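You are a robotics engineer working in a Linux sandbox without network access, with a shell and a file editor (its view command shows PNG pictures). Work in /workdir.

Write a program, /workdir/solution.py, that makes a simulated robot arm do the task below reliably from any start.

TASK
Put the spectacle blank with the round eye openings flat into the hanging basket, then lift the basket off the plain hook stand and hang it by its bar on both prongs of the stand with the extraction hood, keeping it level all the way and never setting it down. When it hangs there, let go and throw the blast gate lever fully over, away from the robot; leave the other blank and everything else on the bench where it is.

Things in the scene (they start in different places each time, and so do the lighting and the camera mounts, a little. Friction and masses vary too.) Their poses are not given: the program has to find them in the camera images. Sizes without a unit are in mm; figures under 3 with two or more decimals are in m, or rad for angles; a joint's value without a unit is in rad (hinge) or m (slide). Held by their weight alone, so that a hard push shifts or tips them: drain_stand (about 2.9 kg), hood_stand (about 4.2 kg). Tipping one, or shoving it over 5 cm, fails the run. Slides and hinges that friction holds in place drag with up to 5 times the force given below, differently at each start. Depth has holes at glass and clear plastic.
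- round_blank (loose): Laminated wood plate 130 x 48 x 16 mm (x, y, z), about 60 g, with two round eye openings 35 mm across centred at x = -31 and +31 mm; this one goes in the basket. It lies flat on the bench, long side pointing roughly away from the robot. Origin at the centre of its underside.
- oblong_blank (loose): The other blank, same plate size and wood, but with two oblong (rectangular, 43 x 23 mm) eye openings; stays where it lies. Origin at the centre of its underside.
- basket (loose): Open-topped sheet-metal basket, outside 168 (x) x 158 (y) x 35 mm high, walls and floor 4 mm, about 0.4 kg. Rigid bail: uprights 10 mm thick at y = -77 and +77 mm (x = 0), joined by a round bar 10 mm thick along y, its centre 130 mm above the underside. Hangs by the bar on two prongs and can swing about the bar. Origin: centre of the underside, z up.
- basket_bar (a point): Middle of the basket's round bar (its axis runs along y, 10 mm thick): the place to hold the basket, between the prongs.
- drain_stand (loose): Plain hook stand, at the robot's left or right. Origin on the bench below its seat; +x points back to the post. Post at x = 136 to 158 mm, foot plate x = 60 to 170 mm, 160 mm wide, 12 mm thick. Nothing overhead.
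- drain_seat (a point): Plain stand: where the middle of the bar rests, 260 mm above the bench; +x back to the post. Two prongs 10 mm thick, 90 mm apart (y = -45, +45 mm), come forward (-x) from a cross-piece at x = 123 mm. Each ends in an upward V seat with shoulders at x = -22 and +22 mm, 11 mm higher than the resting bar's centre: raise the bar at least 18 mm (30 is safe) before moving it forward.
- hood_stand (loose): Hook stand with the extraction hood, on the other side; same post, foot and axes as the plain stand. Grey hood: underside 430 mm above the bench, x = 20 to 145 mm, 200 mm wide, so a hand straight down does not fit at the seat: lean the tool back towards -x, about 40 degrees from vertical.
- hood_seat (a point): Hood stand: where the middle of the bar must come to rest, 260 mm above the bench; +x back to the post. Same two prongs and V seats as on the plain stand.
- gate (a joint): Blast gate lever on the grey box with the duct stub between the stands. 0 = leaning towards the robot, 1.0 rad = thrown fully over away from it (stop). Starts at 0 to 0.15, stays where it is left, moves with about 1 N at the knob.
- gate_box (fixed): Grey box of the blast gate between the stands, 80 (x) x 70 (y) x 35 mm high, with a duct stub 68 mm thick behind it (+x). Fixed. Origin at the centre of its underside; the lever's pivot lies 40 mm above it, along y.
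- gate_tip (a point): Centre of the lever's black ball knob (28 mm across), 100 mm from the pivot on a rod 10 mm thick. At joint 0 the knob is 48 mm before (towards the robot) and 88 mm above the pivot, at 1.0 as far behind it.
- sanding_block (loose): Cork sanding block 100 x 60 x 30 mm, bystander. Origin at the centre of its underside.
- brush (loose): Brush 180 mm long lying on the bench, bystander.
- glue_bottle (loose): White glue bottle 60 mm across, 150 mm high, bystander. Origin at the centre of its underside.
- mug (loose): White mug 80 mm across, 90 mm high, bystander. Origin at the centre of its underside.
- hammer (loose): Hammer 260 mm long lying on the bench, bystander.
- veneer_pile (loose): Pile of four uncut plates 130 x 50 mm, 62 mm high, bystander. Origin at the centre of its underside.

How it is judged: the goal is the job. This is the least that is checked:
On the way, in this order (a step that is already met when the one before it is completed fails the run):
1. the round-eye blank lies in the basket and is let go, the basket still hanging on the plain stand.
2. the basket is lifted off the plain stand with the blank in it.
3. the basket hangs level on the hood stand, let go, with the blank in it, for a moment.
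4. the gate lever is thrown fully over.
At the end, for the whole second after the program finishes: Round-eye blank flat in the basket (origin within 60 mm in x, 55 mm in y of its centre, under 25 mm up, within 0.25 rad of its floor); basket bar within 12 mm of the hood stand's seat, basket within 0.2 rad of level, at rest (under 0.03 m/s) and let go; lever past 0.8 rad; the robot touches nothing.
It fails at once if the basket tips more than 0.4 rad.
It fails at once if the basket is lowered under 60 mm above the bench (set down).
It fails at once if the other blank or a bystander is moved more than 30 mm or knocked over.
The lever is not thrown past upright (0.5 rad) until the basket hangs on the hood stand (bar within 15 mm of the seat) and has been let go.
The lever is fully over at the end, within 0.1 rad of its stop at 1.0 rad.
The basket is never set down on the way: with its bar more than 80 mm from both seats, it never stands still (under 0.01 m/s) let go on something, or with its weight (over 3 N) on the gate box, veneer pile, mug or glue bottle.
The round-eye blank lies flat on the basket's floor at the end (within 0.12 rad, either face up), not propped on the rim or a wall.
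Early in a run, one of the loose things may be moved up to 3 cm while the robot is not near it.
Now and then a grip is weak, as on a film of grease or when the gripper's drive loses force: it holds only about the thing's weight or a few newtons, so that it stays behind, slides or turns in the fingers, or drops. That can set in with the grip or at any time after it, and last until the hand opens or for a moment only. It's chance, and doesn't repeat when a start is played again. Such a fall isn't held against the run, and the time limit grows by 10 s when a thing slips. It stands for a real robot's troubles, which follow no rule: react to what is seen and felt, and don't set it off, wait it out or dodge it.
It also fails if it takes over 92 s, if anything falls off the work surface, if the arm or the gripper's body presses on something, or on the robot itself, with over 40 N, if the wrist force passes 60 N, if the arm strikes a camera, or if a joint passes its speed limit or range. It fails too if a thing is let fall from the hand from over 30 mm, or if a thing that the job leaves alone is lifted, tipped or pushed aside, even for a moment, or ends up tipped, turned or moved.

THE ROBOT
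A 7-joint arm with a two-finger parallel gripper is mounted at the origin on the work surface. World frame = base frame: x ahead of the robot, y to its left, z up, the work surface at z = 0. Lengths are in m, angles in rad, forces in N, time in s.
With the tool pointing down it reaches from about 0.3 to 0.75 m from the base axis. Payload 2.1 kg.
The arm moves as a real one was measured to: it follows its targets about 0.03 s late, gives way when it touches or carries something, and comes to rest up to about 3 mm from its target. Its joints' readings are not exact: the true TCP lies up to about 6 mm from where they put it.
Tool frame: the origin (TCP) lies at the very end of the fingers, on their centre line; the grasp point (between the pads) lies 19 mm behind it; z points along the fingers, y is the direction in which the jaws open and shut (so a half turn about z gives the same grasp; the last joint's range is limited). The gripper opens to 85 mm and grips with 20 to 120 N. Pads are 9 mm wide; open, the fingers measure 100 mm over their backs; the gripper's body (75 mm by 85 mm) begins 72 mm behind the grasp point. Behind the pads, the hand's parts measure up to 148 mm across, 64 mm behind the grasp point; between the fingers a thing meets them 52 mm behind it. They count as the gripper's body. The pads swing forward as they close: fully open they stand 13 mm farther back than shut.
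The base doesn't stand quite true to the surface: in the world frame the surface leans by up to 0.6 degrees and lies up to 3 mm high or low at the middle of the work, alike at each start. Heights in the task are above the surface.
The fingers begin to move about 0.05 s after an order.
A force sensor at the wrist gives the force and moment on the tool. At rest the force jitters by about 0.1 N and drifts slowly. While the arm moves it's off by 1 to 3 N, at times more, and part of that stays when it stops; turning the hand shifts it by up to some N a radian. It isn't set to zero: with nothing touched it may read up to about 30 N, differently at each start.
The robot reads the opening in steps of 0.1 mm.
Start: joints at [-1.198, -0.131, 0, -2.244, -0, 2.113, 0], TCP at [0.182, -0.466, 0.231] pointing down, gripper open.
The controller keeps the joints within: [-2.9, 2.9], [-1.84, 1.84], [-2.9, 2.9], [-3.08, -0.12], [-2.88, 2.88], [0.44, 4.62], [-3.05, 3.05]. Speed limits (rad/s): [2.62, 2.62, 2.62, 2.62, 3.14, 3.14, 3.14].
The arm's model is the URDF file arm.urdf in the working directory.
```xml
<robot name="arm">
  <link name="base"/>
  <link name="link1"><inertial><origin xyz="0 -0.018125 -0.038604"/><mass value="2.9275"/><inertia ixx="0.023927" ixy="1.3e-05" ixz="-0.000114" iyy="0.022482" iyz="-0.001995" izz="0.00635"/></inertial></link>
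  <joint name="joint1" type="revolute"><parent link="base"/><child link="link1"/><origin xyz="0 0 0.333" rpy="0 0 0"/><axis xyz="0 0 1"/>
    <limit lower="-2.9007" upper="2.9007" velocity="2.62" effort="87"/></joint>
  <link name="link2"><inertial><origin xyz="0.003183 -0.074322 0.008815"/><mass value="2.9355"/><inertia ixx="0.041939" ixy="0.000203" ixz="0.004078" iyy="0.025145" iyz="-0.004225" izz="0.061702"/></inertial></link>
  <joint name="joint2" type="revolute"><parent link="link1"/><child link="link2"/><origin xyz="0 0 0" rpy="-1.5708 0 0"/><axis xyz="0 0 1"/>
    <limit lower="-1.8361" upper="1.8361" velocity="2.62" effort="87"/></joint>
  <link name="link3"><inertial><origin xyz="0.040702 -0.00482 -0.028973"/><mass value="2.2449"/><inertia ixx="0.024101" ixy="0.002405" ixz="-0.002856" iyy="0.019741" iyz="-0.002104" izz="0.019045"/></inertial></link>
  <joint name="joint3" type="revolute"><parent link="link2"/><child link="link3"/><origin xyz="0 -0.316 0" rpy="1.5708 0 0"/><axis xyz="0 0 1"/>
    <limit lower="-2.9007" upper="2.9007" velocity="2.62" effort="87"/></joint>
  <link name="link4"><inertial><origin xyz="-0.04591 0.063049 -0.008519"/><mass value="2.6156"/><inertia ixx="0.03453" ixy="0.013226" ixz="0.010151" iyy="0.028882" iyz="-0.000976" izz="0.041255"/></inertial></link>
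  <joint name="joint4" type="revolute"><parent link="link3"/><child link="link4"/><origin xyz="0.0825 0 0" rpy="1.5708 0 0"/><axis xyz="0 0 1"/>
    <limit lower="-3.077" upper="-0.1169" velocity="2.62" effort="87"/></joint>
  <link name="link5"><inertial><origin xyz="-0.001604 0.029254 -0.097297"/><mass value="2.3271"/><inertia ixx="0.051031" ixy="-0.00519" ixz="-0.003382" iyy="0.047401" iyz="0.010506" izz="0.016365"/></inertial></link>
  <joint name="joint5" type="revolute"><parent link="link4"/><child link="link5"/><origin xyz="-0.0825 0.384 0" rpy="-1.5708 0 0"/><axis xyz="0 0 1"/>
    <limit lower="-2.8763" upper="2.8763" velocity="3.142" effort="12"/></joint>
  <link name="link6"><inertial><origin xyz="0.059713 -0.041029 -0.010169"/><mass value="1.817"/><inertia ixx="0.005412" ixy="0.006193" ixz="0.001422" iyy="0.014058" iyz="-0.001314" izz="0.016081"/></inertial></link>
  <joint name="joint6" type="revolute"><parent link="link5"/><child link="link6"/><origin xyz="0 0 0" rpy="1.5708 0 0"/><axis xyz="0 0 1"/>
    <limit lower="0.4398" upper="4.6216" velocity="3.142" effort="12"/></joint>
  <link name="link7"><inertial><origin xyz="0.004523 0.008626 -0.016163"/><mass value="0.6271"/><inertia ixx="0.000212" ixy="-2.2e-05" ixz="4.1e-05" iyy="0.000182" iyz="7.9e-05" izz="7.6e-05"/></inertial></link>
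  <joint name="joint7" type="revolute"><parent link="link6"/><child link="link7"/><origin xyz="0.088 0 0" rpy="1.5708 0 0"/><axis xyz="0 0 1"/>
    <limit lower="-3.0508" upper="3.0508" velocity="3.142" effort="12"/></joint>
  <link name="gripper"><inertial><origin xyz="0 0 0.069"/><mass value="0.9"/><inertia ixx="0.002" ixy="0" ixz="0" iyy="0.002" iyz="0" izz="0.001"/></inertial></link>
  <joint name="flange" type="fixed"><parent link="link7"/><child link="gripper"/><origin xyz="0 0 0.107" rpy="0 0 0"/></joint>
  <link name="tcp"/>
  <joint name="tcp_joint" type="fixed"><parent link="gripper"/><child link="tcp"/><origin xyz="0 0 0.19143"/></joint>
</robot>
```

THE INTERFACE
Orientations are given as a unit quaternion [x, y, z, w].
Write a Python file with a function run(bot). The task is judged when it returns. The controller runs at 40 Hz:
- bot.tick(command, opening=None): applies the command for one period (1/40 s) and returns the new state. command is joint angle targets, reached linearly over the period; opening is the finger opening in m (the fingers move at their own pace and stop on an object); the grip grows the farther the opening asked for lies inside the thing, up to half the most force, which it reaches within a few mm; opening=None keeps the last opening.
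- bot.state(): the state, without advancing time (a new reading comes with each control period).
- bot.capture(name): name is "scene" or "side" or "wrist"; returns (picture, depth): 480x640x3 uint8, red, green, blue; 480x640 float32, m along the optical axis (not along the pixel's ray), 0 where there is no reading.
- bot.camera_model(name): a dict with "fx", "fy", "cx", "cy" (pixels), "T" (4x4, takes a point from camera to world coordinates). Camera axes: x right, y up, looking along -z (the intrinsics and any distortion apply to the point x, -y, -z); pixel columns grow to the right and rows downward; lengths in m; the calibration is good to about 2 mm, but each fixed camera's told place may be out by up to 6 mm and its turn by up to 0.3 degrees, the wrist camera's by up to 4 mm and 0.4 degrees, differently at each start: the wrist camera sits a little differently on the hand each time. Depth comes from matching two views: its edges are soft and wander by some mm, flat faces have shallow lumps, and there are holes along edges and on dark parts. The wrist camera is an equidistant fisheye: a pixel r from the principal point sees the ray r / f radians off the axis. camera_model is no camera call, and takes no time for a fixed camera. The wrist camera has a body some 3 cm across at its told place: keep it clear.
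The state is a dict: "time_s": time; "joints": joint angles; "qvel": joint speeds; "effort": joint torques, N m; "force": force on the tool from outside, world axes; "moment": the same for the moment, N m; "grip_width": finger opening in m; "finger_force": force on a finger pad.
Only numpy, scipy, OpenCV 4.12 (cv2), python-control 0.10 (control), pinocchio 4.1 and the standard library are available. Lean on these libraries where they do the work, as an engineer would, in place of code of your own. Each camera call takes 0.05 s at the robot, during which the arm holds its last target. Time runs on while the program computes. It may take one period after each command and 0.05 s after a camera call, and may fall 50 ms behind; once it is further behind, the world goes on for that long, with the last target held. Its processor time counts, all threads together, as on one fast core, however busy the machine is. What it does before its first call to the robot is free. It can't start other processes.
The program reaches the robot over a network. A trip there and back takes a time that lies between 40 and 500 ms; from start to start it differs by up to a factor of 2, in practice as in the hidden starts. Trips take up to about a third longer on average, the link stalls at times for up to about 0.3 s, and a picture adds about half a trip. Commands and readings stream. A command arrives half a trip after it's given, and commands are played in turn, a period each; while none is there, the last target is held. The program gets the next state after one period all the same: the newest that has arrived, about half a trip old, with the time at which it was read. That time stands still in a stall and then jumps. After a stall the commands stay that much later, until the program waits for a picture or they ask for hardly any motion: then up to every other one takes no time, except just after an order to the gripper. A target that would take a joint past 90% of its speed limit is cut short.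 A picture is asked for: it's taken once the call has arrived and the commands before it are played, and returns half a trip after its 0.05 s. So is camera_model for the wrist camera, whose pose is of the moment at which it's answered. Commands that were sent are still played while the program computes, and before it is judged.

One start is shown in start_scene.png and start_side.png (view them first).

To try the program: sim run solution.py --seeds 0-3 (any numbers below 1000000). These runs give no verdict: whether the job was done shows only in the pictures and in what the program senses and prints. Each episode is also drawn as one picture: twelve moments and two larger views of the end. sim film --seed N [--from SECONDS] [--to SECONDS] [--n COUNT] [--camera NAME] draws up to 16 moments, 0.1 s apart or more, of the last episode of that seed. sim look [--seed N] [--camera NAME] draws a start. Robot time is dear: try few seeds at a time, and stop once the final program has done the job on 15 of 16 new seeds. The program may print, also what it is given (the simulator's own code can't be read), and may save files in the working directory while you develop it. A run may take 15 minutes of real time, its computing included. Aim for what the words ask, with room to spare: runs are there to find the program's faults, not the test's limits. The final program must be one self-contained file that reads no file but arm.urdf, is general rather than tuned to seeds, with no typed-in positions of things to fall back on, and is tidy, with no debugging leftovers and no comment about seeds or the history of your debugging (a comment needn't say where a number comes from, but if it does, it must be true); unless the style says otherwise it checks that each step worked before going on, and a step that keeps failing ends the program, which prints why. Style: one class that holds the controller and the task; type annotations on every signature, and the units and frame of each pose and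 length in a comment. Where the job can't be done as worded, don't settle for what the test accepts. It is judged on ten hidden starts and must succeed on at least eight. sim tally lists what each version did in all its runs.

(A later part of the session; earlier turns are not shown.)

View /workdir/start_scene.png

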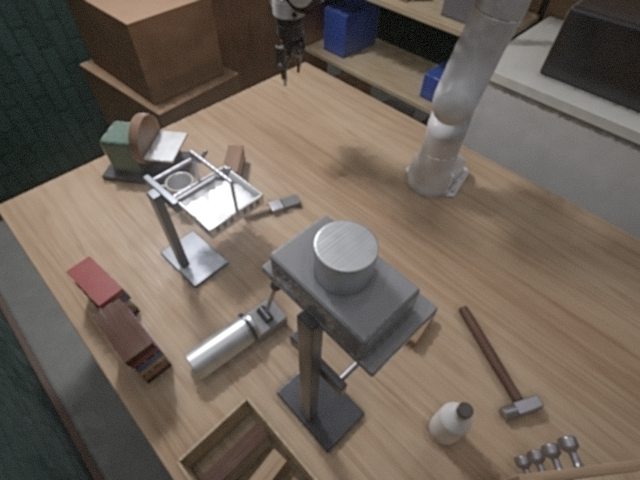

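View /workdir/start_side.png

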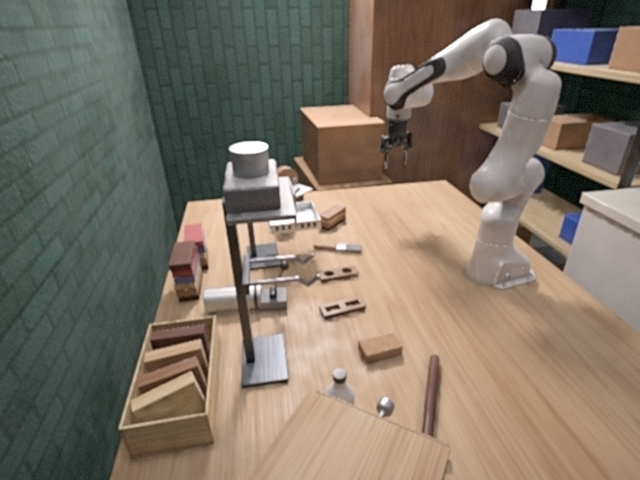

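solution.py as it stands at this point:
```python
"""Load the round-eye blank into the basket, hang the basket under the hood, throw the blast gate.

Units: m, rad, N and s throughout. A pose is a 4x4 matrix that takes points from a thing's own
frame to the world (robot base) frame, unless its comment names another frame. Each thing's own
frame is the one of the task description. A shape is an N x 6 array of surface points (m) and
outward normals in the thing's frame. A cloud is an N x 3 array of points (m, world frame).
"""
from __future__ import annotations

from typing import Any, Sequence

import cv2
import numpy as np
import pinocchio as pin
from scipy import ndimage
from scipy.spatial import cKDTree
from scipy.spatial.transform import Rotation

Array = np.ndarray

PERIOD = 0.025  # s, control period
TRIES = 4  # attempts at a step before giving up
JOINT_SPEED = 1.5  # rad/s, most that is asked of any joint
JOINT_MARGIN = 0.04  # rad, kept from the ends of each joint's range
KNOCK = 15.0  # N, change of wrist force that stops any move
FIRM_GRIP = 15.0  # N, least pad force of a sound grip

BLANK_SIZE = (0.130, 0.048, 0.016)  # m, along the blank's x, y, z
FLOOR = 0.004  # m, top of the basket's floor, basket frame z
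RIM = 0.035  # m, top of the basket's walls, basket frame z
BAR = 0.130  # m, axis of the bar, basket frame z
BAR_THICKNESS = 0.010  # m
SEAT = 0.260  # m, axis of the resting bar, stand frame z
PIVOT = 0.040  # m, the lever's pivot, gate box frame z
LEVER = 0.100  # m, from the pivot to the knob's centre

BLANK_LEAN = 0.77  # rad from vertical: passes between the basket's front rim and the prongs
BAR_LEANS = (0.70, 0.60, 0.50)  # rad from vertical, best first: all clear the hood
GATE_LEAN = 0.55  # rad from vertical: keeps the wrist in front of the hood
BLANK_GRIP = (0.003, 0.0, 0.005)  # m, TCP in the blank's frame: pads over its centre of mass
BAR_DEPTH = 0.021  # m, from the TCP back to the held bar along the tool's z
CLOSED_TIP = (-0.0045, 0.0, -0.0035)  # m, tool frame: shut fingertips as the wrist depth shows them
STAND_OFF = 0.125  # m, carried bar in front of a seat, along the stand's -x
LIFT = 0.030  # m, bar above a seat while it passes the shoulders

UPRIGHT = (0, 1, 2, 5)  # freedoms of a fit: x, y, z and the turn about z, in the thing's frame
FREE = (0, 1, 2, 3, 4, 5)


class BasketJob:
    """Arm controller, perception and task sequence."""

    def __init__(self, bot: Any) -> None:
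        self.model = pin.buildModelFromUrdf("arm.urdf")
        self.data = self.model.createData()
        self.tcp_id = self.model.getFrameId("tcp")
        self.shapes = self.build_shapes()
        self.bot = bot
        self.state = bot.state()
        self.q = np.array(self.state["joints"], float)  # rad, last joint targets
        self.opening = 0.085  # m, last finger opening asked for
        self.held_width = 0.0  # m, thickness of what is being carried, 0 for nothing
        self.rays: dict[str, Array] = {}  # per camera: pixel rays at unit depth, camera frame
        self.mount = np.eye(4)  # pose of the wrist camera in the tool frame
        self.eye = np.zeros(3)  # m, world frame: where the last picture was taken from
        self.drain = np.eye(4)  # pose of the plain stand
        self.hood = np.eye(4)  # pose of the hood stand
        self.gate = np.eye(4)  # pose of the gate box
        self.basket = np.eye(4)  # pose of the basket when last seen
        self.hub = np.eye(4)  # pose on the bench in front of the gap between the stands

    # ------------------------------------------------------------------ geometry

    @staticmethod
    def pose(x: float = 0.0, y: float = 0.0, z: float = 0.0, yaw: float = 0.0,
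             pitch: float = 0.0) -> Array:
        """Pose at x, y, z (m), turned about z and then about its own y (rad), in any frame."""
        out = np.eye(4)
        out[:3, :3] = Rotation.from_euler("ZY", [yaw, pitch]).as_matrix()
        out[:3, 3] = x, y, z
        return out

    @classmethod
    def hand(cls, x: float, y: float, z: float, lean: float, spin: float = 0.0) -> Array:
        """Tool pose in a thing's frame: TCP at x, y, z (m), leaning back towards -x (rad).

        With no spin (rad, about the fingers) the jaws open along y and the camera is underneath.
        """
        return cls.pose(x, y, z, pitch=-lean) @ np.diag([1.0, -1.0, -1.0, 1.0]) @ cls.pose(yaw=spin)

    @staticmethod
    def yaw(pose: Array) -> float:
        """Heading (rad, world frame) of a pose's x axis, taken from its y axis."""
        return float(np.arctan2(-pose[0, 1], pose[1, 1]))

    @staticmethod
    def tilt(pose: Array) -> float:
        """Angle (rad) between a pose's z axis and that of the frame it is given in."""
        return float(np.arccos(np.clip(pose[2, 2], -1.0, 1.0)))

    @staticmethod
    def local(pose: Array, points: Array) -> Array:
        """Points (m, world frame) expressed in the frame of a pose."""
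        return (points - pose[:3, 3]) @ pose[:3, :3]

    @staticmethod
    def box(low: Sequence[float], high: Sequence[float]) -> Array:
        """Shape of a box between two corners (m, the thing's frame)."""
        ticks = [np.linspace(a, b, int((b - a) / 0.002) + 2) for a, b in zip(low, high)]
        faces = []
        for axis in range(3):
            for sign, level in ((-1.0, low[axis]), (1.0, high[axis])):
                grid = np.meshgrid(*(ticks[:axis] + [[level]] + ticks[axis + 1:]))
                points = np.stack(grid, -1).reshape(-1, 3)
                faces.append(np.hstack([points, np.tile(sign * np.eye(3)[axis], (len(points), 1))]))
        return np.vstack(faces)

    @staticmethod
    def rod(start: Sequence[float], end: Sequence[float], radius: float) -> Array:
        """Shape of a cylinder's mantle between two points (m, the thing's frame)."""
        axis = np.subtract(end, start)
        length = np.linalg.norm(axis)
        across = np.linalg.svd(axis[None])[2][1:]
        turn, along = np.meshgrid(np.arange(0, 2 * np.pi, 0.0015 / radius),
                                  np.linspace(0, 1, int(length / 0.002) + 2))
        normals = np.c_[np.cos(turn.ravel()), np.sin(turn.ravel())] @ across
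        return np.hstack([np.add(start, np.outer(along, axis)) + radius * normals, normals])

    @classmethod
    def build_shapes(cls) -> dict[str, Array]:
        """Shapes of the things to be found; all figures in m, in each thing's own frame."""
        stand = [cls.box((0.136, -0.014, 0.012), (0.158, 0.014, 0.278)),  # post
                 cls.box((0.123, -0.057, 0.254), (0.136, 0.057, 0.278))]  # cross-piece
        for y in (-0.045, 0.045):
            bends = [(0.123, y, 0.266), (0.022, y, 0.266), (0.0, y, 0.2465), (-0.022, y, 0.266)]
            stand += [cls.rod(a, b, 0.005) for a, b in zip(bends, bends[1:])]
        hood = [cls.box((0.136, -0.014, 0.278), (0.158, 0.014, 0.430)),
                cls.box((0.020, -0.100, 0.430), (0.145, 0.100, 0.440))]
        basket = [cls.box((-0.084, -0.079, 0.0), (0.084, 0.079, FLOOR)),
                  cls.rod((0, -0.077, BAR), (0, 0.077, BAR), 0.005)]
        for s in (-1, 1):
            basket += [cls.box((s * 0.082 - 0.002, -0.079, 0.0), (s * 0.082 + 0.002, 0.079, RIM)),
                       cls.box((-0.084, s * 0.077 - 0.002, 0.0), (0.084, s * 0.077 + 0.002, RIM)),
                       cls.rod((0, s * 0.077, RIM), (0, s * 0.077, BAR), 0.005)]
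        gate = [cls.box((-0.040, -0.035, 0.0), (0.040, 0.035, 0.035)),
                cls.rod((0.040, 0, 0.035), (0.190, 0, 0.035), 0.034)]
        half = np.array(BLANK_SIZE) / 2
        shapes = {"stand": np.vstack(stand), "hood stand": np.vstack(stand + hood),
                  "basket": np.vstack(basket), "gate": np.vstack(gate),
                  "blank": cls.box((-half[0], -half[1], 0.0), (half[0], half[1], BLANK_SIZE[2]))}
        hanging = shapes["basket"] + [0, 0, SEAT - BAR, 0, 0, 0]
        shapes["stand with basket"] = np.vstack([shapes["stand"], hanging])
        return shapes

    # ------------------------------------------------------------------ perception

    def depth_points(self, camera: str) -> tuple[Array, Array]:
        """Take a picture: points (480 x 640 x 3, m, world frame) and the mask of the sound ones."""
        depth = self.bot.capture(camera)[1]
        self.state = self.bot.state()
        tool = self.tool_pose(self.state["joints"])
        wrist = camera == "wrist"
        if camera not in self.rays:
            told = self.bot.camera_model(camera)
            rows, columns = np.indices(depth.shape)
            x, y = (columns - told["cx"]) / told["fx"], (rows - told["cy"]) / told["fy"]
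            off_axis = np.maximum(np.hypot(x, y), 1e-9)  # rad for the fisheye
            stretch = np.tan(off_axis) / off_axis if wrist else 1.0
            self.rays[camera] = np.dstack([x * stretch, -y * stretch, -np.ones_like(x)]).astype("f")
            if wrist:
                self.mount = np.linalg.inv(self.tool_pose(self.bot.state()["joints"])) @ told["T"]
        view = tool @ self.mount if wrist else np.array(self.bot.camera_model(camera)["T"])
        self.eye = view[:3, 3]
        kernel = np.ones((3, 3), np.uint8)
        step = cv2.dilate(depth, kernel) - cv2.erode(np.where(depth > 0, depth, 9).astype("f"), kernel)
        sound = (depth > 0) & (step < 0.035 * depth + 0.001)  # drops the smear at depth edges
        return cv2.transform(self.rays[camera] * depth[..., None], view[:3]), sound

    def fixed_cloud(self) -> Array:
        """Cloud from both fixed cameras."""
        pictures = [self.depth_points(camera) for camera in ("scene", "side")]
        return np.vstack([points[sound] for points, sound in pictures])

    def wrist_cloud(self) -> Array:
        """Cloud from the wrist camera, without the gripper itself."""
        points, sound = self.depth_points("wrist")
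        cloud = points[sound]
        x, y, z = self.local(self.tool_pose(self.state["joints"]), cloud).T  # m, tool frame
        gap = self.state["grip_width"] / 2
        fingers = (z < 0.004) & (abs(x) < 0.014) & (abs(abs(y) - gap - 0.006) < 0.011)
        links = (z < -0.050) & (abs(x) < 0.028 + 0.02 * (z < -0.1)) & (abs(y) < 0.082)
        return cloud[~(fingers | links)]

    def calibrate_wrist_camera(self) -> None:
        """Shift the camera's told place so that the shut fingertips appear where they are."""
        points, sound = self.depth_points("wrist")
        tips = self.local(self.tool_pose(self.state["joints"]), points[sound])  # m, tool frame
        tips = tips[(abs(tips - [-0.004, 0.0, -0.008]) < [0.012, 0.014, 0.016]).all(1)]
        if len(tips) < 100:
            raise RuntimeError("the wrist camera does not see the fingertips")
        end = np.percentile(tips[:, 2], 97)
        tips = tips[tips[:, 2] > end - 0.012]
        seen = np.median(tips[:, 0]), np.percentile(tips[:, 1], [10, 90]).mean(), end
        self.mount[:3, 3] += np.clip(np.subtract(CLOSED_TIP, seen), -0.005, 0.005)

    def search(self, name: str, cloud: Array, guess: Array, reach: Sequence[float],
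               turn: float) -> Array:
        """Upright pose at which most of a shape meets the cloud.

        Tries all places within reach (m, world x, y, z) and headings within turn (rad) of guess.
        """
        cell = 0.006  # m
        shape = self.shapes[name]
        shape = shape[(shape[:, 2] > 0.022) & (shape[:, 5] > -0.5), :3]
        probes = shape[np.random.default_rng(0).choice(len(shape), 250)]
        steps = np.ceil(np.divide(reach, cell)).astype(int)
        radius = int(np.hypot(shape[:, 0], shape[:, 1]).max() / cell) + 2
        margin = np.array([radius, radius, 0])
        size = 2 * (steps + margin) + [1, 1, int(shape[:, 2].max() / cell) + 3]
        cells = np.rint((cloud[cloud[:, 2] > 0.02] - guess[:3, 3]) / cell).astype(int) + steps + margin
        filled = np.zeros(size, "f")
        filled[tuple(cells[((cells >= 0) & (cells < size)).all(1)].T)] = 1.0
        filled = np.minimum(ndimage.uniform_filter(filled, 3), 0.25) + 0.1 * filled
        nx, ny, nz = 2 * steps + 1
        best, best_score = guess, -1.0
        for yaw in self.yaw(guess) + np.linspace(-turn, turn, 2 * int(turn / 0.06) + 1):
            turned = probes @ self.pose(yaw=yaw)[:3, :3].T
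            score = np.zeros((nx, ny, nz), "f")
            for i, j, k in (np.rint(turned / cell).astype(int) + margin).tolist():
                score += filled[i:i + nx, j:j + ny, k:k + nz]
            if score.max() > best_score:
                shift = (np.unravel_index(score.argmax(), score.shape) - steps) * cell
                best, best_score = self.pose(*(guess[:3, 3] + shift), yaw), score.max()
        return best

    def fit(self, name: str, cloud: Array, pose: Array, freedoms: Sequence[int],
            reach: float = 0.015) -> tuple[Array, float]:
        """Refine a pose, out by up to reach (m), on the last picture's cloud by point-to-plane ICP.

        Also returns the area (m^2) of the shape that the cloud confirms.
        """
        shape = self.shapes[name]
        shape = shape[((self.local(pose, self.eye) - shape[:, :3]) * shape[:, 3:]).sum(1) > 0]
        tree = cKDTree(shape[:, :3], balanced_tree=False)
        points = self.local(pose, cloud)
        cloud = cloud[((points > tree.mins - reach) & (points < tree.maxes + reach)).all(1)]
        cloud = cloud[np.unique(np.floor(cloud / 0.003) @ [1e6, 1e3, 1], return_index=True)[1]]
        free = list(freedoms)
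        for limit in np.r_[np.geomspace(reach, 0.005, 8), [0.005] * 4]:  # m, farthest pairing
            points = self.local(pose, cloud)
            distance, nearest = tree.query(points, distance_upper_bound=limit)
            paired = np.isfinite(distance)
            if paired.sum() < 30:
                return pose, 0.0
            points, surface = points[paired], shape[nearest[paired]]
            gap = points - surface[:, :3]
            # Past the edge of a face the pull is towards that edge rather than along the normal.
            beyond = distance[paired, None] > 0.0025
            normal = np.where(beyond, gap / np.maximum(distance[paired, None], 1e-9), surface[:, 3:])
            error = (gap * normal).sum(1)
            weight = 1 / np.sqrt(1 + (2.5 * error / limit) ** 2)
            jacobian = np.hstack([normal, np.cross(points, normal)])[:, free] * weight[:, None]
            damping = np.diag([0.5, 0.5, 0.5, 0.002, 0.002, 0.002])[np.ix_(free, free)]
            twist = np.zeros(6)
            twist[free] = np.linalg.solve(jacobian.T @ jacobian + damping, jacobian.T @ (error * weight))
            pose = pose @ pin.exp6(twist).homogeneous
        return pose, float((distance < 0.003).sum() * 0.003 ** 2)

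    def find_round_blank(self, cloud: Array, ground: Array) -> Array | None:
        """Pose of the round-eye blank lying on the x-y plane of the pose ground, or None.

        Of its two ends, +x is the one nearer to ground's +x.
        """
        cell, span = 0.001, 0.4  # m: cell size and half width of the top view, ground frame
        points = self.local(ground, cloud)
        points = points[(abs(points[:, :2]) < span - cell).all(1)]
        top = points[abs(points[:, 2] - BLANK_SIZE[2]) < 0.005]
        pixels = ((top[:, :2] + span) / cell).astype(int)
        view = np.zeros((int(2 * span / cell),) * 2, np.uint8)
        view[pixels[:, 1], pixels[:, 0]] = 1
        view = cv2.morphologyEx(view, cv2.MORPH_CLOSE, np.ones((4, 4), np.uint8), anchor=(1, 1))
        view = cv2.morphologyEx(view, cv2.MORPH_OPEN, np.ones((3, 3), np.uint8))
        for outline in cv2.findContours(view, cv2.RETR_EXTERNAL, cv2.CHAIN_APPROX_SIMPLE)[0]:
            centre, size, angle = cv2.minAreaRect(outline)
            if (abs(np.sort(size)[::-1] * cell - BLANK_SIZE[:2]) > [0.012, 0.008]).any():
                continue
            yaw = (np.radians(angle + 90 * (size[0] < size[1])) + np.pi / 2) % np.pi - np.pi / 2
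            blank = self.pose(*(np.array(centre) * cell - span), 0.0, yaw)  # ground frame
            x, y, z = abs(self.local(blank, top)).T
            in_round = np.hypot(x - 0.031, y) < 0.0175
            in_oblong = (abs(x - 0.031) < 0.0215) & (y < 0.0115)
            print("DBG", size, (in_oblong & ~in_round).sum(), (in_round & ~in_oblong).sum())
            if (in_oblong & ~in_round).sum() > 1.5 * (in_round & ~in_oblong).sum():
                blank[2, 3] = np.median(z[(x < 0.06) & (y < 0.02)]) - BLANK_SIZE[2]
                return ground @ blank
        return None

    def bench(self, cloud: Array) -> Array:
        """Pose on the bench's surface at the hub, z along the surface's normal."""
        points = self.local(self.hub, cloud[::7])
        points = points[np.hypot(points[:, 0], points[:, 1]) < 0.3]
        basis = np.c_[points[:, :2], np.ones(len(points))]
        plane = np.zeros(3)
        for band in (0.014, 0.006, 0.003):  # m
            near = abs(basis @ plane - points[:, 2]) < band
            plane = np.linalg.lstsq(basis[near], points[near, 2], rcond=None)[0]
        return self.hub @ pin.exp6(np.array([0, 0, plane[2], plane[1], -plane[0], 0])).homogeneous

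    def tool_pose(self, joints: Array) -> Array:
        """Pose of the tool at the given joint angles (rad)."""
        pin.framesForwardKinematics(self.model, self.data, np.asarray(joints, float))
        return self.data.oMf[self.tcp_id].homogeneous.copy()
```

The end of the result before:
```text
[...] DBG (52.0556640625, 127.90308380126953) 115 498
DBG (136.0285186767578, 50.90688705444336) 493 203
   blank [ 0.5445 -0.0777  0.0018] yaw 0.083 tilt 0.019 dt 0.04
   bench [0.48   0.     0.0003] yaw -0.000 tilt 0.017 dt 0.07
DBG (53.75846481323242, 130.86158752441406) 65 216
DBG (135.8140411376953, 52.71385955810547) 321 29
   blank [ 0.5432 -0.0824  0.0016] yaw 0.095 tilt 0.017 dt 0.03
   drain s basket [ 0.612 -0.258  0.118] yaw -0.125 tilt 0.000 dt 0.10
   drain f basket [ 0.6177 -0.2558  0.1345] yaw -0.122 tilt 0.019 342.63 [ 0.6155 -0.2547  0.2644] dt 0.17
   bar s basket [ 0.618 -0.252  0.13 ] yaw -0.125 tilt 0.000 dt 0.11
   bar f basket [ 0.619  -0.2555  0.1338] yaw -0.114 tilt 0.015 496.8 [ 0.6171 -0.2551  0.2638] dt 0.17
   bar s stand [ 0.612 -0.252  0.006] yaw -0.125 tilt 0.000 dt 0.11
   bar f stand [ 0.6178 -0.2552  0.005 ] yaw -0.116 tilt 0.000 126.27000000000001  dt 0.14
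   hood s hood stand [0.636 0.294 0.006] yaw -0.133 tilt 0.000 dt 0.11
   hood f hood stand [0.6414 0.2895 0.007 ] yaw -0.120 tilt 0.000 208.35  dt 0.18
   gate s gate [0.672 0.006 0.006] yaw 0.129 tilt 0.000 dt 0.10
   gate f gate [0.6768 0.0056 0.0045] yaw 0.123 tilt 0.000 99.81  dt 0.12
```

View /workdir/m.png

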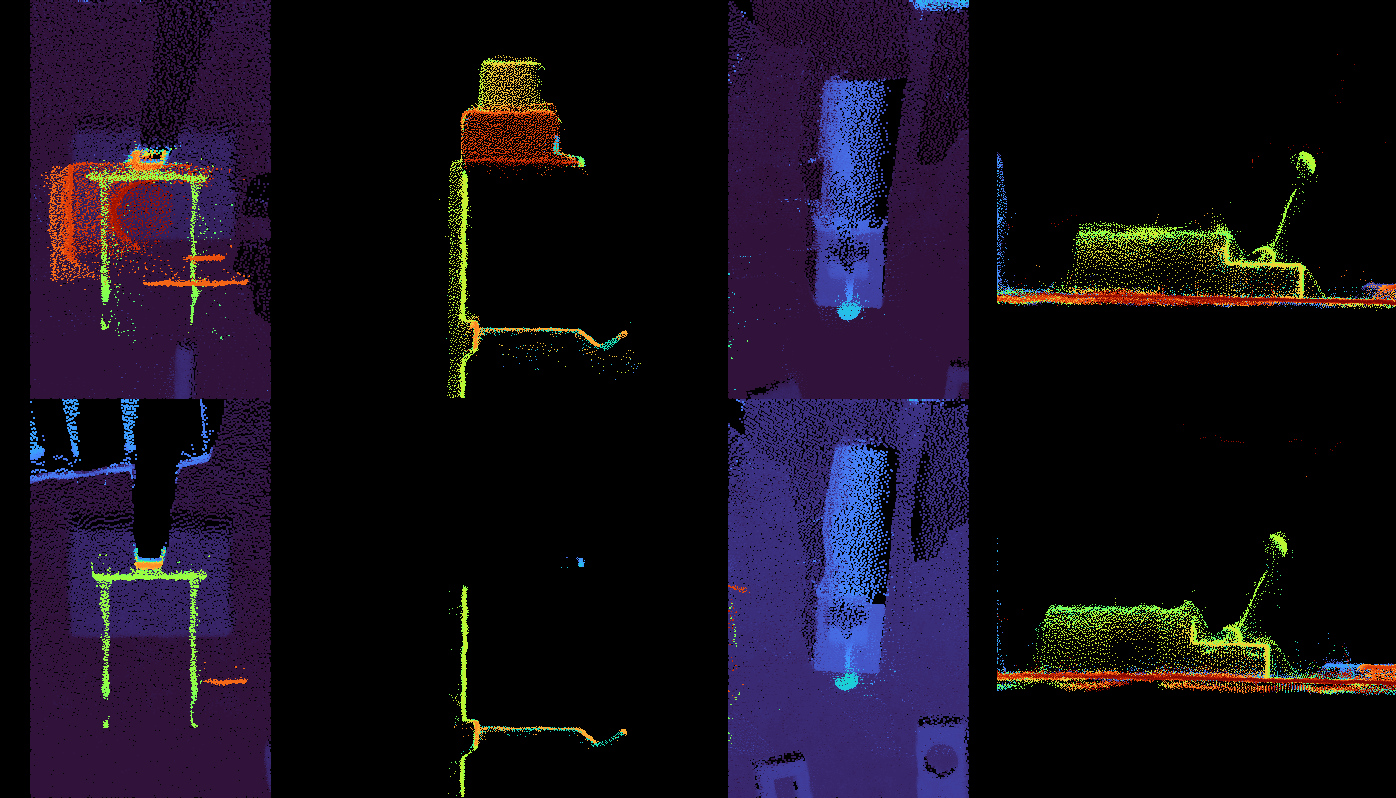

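```bash
cd /workdir; python3 - <<'E'
s=open('solution.py').read()
a=s.index("        hood = [cls.box((0.136");b=s.index("        basket = [cls.box")
s=s[:a]+'''        tall_post = [cls.box((0.136, -0.014, 0.278), (0.158, 0.014, 0.430))]
        hood = [cls.box((0.020, -0.100, 0.430), (0.145, 0.100, 0.440)),
                cls.box((0.045, -0.080, 0.440), (0.135, 0.080, 0.490))]
'''+s[b:]
a=s.index("        gate = [cls.box");b=s.index("    # ------------------------------------------------------------------ perception")
s=s[:a]+'''        box = [cls.box((-0.040, -0.035, 0.0), (0.040, 0.035, 0.035))]
        duct = [cls.rod((0.040, 0, 0.035), (0.185, 0, 0.035), 0.034)]
        ball = Rotation.random(1500, 0).apply([0, 0, 1.0])
        knob = np.hstack([KNOB_RADIUS * ball, ball])
        centre = cls.knob_centre(0.075)
        lever = [cls.rod((0, 0, PIVOT), centre, 0.005), knob + np.r_[centre, 0, 0, 0]]
        half = np.array(BLANK_SIZE) / 2
        hanging = [np.vstack(basket) + [0, 0, SEAT - BAR, 0, 0, 0]]
        parts = {"plain stand": stand, "stand with basket": stand + hanging,
                 "hood stand": stand + tall_post, "stand with hood": stand + tall_post + hood,
                 "basket": basket, "gate with duct": box + duct, "gate": box + lever,
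                 "gate box": box, "knob": [knob],
                 "blank": [cls.box((-half[0], -half[1], 0.0), (half[0], half[1], BLANK_SIZE[2]))]}
        return {name: np.vstack(part) for name, part in parts.items()}

    @staticmethod
    def knob_centre(angle: float) -> Array:
        """Centre of the knob (m, gate box frame) at a lever angle (rad)."""
        return np.array([LEVER * np.sin(angle - 0.5), 0.0, PIVOT + LEVER * np.cos(angle - 0.5)])

'''+s[b:]
s=s.replace("knob's centre\n","knob's centre\nKNOB_RADIUS = 0.014  # m\n",1)
a=s.index("    def tool_pose")
s=s[:a]+'''    def locate(self, name: str, cloud: Array, guess: Array, freedoms: Sequence[int],
               least_area: float) -> Array | None:
        """Pose of a thing within 6 cm of guess, or None if under least_area (m^2) of it shows."""
        rough = self.search(name, cloud, guess, (0.06, 0.06, 0.012), 0.2)
        pose, area = self.fit(name, cloud, rough, freedoms)
        print("DBG locate", name, pose[:3, 3].round(4), round(self.yaw(pose), 3), round(self.tilt(pose), 3), round(area * 1e4))
        return pose if area > least_area else None

    def blank_lies_in(self, basket: Array, cloud: Array) -> bool:
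        """Whether the cloud shows a blank flat on the floor of the basket at that pose."""
        points = self.local(basket, cloud)
        points = points[(abs(points[:, :2]) < [0.074, 0.066]).all(1)]
        points = points[np.unique(np.floor(points / 0.003) @ [1e6, 1e3, 1], return_index=True)[1]]
        above = points[:, 2] - FLOOR - BLANK_SIZE[2]  # m, over the top of a flat blank
        flat, propped = (abs(above) < 0.004).sum(), ((above > 0.007) & (above < 0.06)).sum()
        print("DBG in basket", flat, propped)
        return bool(flat > 200 and propped < 0.2 * flat)

    def lever_angle(self, cloud: Array) -> tuple[float, Array] | None:
        """Angle of the lever (rad) and centre of its knob (m, gate box frame), or None."""
        points = self.local(self.gate, cloud)
        points = points[(abs(points - [0, 0, 0.135]) < [0.075, 0.025, 0.03]).all(1)]
        centres = np.array([self.knob_centre(angle) for angle in np.linspace(0, 1, 41)])
        on_ball = abs(np.linalg.norm(points[:, None] - centres, axis=2) - KNOB_RADIUS) < 0.003
        guess = self.gate @ self.pose(*centres[on_ball.sum(0).argmax()])
        knob, area = self.fit("knob", cloud, guess, (0, 1, 2), 0.01)
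        centre = self.local(self.gate, knob[:3, 3])
        print("DBG knob", centre.round(4), round(area * 1e4, 1), np.hypot(centre[0], centre[2] - PIVOT))
        return (0.5 + np.arctan2(centre[0], centre[2] - PIVOT), centre) if area > 2e-4 else None

    # ------------------------------------------------------------------ arm and gripper

'''+s[a:]+'''
    def solve(self, target: Array, joints: Array, relax: float) -> Array:
        """Joint angles (rad) near the given ones that put the tool at the pose target.

        The spare freedom goes the share relax of the way towards untwisted joints 3 and 5.
        """
        posture = -relax * joints * [0, 0, 1, 0, 1, 0, 0]
        for step in range(20):
            tool = self.tool_pose(joints)
            error = np.r_[target[:3, 3] - tool[:3, 3], pin.log3(target[:3, :3] @ tool[:3, :3].T)]
            if step and abs(error).max() < 5e-5:
                break
            jacobian = pin.computeFrameJacobian(self.model, self.data, joints, self.tcp_id,
                                                pin.LOCAL_WORLD_ALIGNED)
            joints = joints + posture + jacobian.T @ np.linalg.solve(
                jacobian @ jacobian.T + 1e-5 * np.eye(6), error - jacobian @ posture)
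            posture = np.zeros(7)
        return joints

    def plan(self, poses: Sequence[Array], speed: float) -> Array | None:
        """Joint targets (rad), one per period, through tool poses at up to speed (m/s).

        None if the path leaves the arm's range.
        """
        path, start = [self.q], self.tool_pose(self.q)
        for end in poses:
            shift, turn = end[:3, 3] - start[:3, 3], pin.log3(start[:3, :3].T @ end[:3, :3])
            length = max(np.linalg.norm(shift), 0.22 * np.linalg.norm(turn))  # m, 1 rad as 0.22 m
            count = int(length / speed / PERIOD) + 1
            for share in np.arange(1, count + 1) / count:
                between = start.copy()
                between[:3, 3] += share * shift
                between[:3, :3] = start[:3, :3] @ pin.exp3(share * turn)
                joints = self.solve(between, path[-1], 6.0 * length / count)
                if ((joints < self.model.lowerPositionLimit + JOINT_MARGIN)
                        | (joints > self.model.upperPositionLimit - JOINT_MARGIN)).any():
                    return None
                pieces = int(abs(joints - path[-1]).max() / (JOINT_SPEED * PERIOD)) + 1
                path.extend(np.linspace(path[-1], joints, pieces + 1)[1:])
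            if abs(self.tool_pose(path[-1]) - end).max() > 0.001:
                return None
            start = end
        ramp = int(np.clip(90 * speed, 5, 20)) + 12 * (self.held_width == BAR_THICKNESS)  # periods
        window = np.hanning(ramp + 2)[1:-1]
        padded = np.pad(path, ((ramp // 2, ramp // 2 + 1), (0, 0)), "edge")
        return ndimage.convolve1d(padded, window / window.sum(), axis=0, mode="nearest")

    def tick(self, joints: Array) -> None:
        """Send joint targets (rad) and the finger opening for one period."""
        self.q = joints
        self.state = self.bot.tick(joints, self.opening)

    def force(self) -> Array:
        """Wrist force (N, world axes, with the sensor's offset), averaged while holding still."""
        readings = []
        for _ in range(4):
            self.tick(self.q)
            readings.append(self.state["force"])
        return np.mean(readings, axis=0)

    def arrived(self) -> bool:
        """Whether the arm has come to rest at its last target."""
        return bool(abs(self.state["qvel"]).max() < 0.012
                    and abs(self.state["joints"] - self.q).max() < 0.012)

    def lost_grip(self) -> bool:
        """Whether the fingers have closed past what they were carrying."""
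        return bool(self.state["grip_width"] < self.held_width - 0.005)

    def move(self, poses: Sequence[Array], speed: float = 0.3, limit: float = KNOCK) -> bool:
        """Move the tool through poses at up to speed (m/s); True if it got to the last one.

        Stops where the wrist force has changed by limit (N) or the carried thing is lost.
        """
        path = self.plan(poses, speed)
        if path is None:
            self.report("a pose is out of reach")
            return False
        rest = self.force() if limit < KNOCK else np.array(self.state["force"])
        for index in range(len(path) + 40):
            self.tick(path[min(index, len(path) - 1)])
            if self.lost_grip() or np.linalg.norm(self.state["force"] - rest) > limit:
                print("DBG stop", round(self.state["time_s"], 2), (self.state["force"] - rest).round(1), (self.tool_pose(self.state["joints"]) - poses[-1])[:3, 3].round(4))
                for joints in np.linspace(self.q, self.state["joints"], 9)[1:]:
                    self.tick(joints)
                self.settle()
                return False
            if index > len(path) + 3 and self.arrived():
                break
        return True

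    def settle(self) -> None:
        """Hold the last target until the arm is at rest, for a second at most."""
        for index in range(40):
            self.tick(self.q)
            if index > 3 and self.arrived():
                return

    def travel(self, poses: Sequence[Array], speed: float = 0.3) -> None:
        """Move the empty hand through poses at up to speed (m/s); the way must be free."""
        if not self.move(poses, speed):
            raise RuntimeError("the hand's way is blocked or out of reach")

    def backed_off(self, distance: float) -> Array:
        """Present tool pose, drawn back along the fingers by distance (m)."""
        return self.tool_pose(self.q) @ self.pose(z=-distance)

    def set_fingers(self, opening: float) -> None:
        """Ask for an opening (m) and wait until the fingers have got there or have stopped."""
        self.opening, self.held_width = opening, 0.0
        first = width = self.state["grip_width"]
        start = changed = self.state["time_s"]
        while self.state["time_s"] < start + 1.5:
            self.tick(self.q)
            if abs(self.state["grip_width"] - width) > 0.0003:
                width, changed = self.state["grip_width"], self.state["time_s"]
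            stopped = abs(width - first) > 0.002 and self.state["time_s"] > changed + 0.15
            if stopped or abs(width - opening) < 0.002:
                return

    def grip(self, thickness: float) -> bool:
        """Close the fingers; True if they firmly hold something of that thickness (m)."""
        self.set_fingers(0.0)
        width, force = self.state["grip_width"], self.state["finger_force"]
        self.report(f"grip: {1000 * width:.1f} mm, {force:.0f} N")
        if abs(width - thickness) > 0.004 or force < FIRM_GRIP:
            return False
        self.held_width = thickness
        return True

    def report(self, text: str) -> None:
        """Print a line of progress with the robot's time."""
        print(f"{self.state['time_s']:5.1f} s  {text}")

    # ------------------------------------------------------------------ the task

    def overview(self) -> Array:
        """Tool pose above the hub, clear of both stands, from which the blanks are in view."""
        return self.hub @ self.hand(0.0, 0.0, 0.20, 0.25)

    def survey(self) -> None:
        """Find the stands and the gate roughly, go to the overview and calibrate the camera."""
        cloud = self.fixed_cloud()
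        middle, reach = self.pose(0.6), (0.2, 0.4, 0.0)  # m: the area within the arm's reach
        self.hood = self.search("stand with hood", cloud, middle, reach, 0.42)
        self.drain = self.search("stand with basket", cloud, middle, reach, 0.42)
        self.gate = self.search("gate with duct", cloud, middle, reach, 0.42)
        self.gate = self.search("gate", cloud, self.gate, (0.07, 0.02, 0.0), 0.0)
        if np.linalg.norm(self.hood[:3, 3] - self.drain[:3, 3]) < 0.3:
            raise RuntimeError("the cameras do not show two separate stands")
        print("DBG", [(p[:3, 3].round(3), round(self.yaw(p), 2)) for p in (self.drain, self.hood, self.gate)])
        self.basket = self.drain @ self.pose(z=SEAT - BAR)
        x, y = (self.hood[:2, 3] + self.drain[:2, 3]) / 2
        self.hub = self.pose(x, y, yaw=np.arctan2(y, x)) @ self.pose(-STAND_OFF)
        self.opening = 0.0
        self.travel([self.hub @ self.hand(-0.12, 0.0, 0.25, 0.0), self.overview()], 0.4)
        self.calibrate_wrist_camera()

    def pick_blank(self) -> bool:
        """From the overview, find the round-eye blank, grip it and bring it up over the hub."""
        cloud = self.wrist_cloud()
        blank = self.find_round_blank(cloud, self.bench(cloud))
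        if blank is None:
            self.report("no round-eye blank in view")
            return False
        self.opening = 0.075
        self.travel([blank @ self.hand(-0.035, 0.0, 0.06, 0.55)])
        cloud = self.wrist_cloud()
        blank = self.find_round_blank(cloud, self.bench(cloud))
        if blank is None:
            self.report("the round-eye blank is no longer in view")
            return False
        print("DBG blank", blank[:3, 3].round(4), self.yaw(blank))
        grip = blank @ self.hand(*BLANK_GRIP, BLANK_LEAN)
        self.opening = 0.068
        self.travel([self.pose(z=0.022) @ grip], 0.2)
        if not self.move([grip], 0.04, 5.0):
            self.move([self.pose(z=0.003) @ self.tool_pose(self.q)], 0.04)
        if not self.grip(BLANK_SIZE[1]):
            self.set_fingers(0.075)
            self.travel([self.backed_off(0.03), blank @ self.hand(-0.035, 0.0, 0.06, 0.55)])
            return False
        return self.move([self.pose(z=0.03) @ grip, self.hub @ self.hand(0.0, 0.0, 0.08, 0.55),
                          self.hub @ self.hand(-0.02, 0.0, 0.21, 0.45)], 0.25)

    def place_blank(self) -> bool:
        """Lay the held blank in the hanging basket, let go and draw the hand out."""
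        front = self.drain @ self.hand(-0.165, 0.0, 0.27, BLANK_LEAN)
        if not self.move([front], 0.25):
            return False
        cloud = self.wrist_cloud()
        basket = self.locate("basket", cloud, self.basket, FREE, 0.008)
        if basket is None:
            raise RuntimeError("the basket is not where the plain stand holds it")
        self.basket = basket
        nominal = self.hand(*BLANK_GRIP, BLANK_LEAN)  # pose of the tool in the blank's frame
        blank, area = self.fit("blank", cloud, front @ np.linalg.inv(nominal), (0, 2, 4), 0.02)
        hold = np.linalg.inv(blank) @ front  # the same, as seen
        slid = hold @ np.linalg.inv(nominal)
        print("DBG hold", slid[:3, 3].round(4), round(self.tilt(slid), 3), round(area * 1e4))
        over = RIM + 0.011  # m, the blank's underside while it passes the front wall, basket frame
        if not (self.move([basket @ self.pose(-0.11, 0.0, over + 0.005) @ hold,
                           basket @ self.pose(-0.07, 0.0, over) @ hold], 0.2)
                and self.move([basket @ self.pose(z=over) @ hold], 0.1, 5.0)
                and self.move([basket @ self.pose(z=FLOOR + 0.008) @ hold], 0.07, 4.0)):
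            return False
        self.move([basket @ self.pose(z=FLOOR - 0.002) @ hold], 0.015, 2.0)
        self.set_fingers(0.066)
        self.travel([self.backed_off(0.14)], 0.2)
        return True

    def bar_view(self, basket: Array) -> Array:
        """Tool pose in front of and above the bar of a basket at that pose, jaws across the bar."""
        upright = self.pose(*(basket @ [0, 0, BAR, 1])[:3], self.yaw(basket))
        return upright @ self.hand(-0.085, 0.0, 0.07, BAR_LEANS[0], np.pi / 2)

    def inspect_basket(self) -> tuple[Array, bool]:
        """Look at the basket from its front and note its pose.

        Returns the cloud and whether the blank lies flat in the basket.
        """
        self.opening = 0.045
        self.travel([self.bar_view(self.basket)])
        cloud = self.wrist_cloud()
        basket = self.locate("basket", cloud, self.basket, FREE, 0.015)
        if basket is None:
            raise RuntimeError("the basket is not where it was left")
        self.basket = basket
        return cloud, self.blank_lies_in(basket, cloud)

    def lift_basket(self) -> Array | None:
        """Grip the bar and lift it; the pose of the tool in the basket's frame, None on failure."""
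        bar = self.pose(*(self.basket @ [0, 0, BAR, 1])[:3], self.yaw(self.basket))
        grip = bar @ self.hand(0.0, 0.0, 0.001, BAR_LEANS[0], np.pi / 2) @ self.pose(z=BAR_DEPTH)
        self.travel([grip @ self.pose(z=-0.05)], 0.2)
        if self.move([grip], 0.1, 5.0):
            empty = self.force()
            if self.grip(BAR_THICKNESS):
                print("DBG closed", (self.force() - empty).round(1))
                if self.move([self.pose(z=LIFT) @ grip], 0.08):
                    weight = empty[2] - self.force()[2]
                    self.report(f"lifted {weight:.1f} N")
                    return np.linalg.inv(self.basket) @ grip
        self.set_fingers(0.045)
        self.travel([self.backed_off(0.06)], 0.15)
        return None

    def hang_basket(self, hold: Array) -> bool:
        """Carry the basket to the hood stand, seat it and let go; hold: tool in the basket's frame."""
        level = SEAT - BAR  # m, underside of a hanging basket, stand frame
        front = self.pose(-STAND_OFF, 0.0, level + LIFT + 0.01)  # basket in a stand's frame
        out = self.pose(self.basket[0, 3], self.basket[1, 3], self.basket[2, 3] + LIFT + 0.01, self.yaw(self.basket)) @ self.pose(-STAND_OFF)
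        if not self.move([out @ hold, self.hood @ front @ hold], 0.17):
            return False
        cloud = self.wrist_cloud()
        tool = self.tool_pose(self.q)
        hood = self.locate("hood stand", cloud, self.hood, UPRIGHT, 0.006)
        if hood is None:
            raise RuntimeError("the hood stand is not in view")
        self.hood = hood
        basket, area = self.fit("basket", cloud, tool @ np.linalg.inv(hold), FREE, 0.025)
        print("DBG inhand", (self.local(tool, (basket @ [0, 0, BAR, 1])[:3])).round(4), self.tilt(basket), round(area * 1e4))
        hold = np.linalg.inv(basket) @ tool
        if not (self.move([hood @ self.pose(-0.07, 0.0, level + LIFT) @ hold,
                           hood @ self.pose(z=level + LIFT) @ hold], 0.12, 8.0)
                and self.move([hood @ self.pose(z=level + 0.008) @ hold], 0.06, 6.0)):
            return False
        self.move([hood @ self.pose(z=level - 0.006) @ hold], 0.015, 3.5)
        self.set_fingers(0.045)
        self.basket = hood @ self.pose(z=level)
        self.travel([self.backed_off(0.06)], 0.15)
        return True

    def throw_lever(self) -> None:
        """Push the knob over with the fingers as a fork, until it is seen at its stop."""
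        self.opening = 0.016
        self.travel([self.hub @ self.hand(0.0, 0.0, 0.27, 0.5, np.pi / 4),
                     self.gate @ self.hand(-0.07, 0.0, 0.19, GATE_LEAN)])
        cloud = self.wrist_cloud()
        gate = self.locate("gate", cloud, self.gate, UPRIGHT, 0.004)
        if gate is None:
            raise RuntimeError("the gate is not in view")
        self.gate = self.fit("gate box", cloud, gate, UPRIGHT, 0.008)[0]
        fork = self.hand(0.0, 0.0, 0.0, GATE_LEAN) @ self.pose(-0.016, 0.0, 0.012)  # from the knob
        seen = self.lever_angle(cloud)
        for _ in range(TRIES):
            if seen is None:
                raise RuntimeError("the lever's knob is not in view")
            angle, centre = seen
            offset = centre - self.knob_centre(angle)  # m, gate box frame
            arc = [self.gate @ self.pose(*(self.knob_centre(a) + offset)) @ fork
                   for a in np.r_[np.linspace(angle, max(angle, 0.85), 8), 1.0]]
            behind = arc[0] @ self.pose(-0.02)
            self.travel([behind @ self.pose(z=-0.03), behind], 0.2)
            if self.move(arc[:-1], 0.07):
                self.move([arc[-1], arc[-1] @ self.pose(0.006)], 0.02, 12.0)
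            self.travel([self.tool_pose(self.q) @ self.pose(-0.012, 0.0, -0.02),
                         self.gate @ self.hand(0.0, 0.0, 0.20, GATE_LEAN)], 0.2)
            seen = self.lever_angle(self.wrist_cloud())
            if seen is not None:
                self.report(f"lever at {seen[0]:.2f} rad")
                if seen[0] > 0.94:
                    return
        raise RuntimeError("the lever does not go fully over")

    def perform(self) -> None:
        """Do the job, or print why it had to be given up."""
        try:
            self.survey()
            assert self.pick_blank() and self.place_blank()
            assert self.inspect_basket()[1]
            hold = self.lift_basket()
            assert hold is not None and self.hang_basket(hold)
            cloud, ok = self.inspect_basket()
            hood = self.locate("hood stand", cloud, self.hood, UPRIGHT, 0.006)
            print("DBG seat", self.local(hood, (self.basket @ [0, 0, BAR, 1])[:3]), ok)
            self.throw_lever()
            self.report("done")
        except RuntimeError as error:
            self.report(f"giving up: {error}")


def run(bot: Any) -> None:
    """Entry point."""
    BasketJob(bot).perform()
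'''
open('solution.py','w').write(s)
E
cat > wrap.txt <<'E'


class Log:
    def __init__(s, bot): s.b=bot; s.S=[]; s.C=[]; s.M={}
    def state(s): return s.b.state()
    def tick(s,q,o=None):
        st=s.b.tick(q,o); s.S.append((np.array(q),o,st)); return st
    def capture(s,n):
        r=s.b.capture(n); s.C.append((n,r[0],r[1],s.b.state())); return r
    def camera_model(s,n):
        r=s.b.camera_model(n); s.M[n]=(r,s.b.state()); return r
def run(bot):
    import pickle,traceback
    np.set_printoptions(precision=4,suppress=True,linewidth=160)
    L=Log(bot); J=BasketJob(L)
    try: J.perform()
    except Exception: print(traceback.format_exc()[-500:])
    name='data/r_%d.pkl'%(abs(L.C[0][3]['force'][0])*1e5%100000); print('LOG',name)
    pickle.dump((L.S,L.C,L.M,J.mount),open(name,'wb'))
E
cat solution.py wrap.txt > dev.py; sim run dev.py --seeds 1
```

```text
seed 1: ran (16.15 s, 0.42 s of it while the program computed)
  peaks (forces smoothed over 0.04 s; joint_speed as a share of its limit): {'wrist_N': 3.76, 'joint_speed': 0.55}
  printed:
    DBG [(array([0.618, 0.24 , 0.   ]), 0.12), (array([ 0.63 , -0.216,  0.   ]), -0.0), (array([ 0.708, -0.012,  0.   ]), 0.18)]
    DBG (52.86677932739258, 134.0371856689453) 106 472
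    DBG (50.552310943603516, 133.10870361328125) 481 169
    DBG (50.30609130859375, 130.0395965576172) 90 415
    DBG (48.904052734375, 131.18272399902344) 1129 188
    DBG blank [ 0.4845 -0.1132  0.0058] -0.02635100994248856
      8.7 s  grip: 45.1 mm, 62 N
    DBG locate basket [0.6198 0.2376 0.1403] 0.13 0.029 189
    DBG hold [-0.0008  0.      0.0015] 0.007 54
     14.8 s  a pose is out of reach
    Traceback (most recent call last):
      File "/workdir/dev.py", line 697, in run
        try: J.perform()
             ~~~~~~~~~^^
      File "/workdir/dev.py", line 666, in perform
        assert self.pick_blank() and self.place_blank()
               ^^^^^^^^^^^^^^^^^^^^^^^^^^^^^^^^^^^^^^^^
    AssertionError
    
    LOG data/r_2044.pkl
seed 1 drawn, picture: /workdir/pics/film_6_1.png
1 run
```

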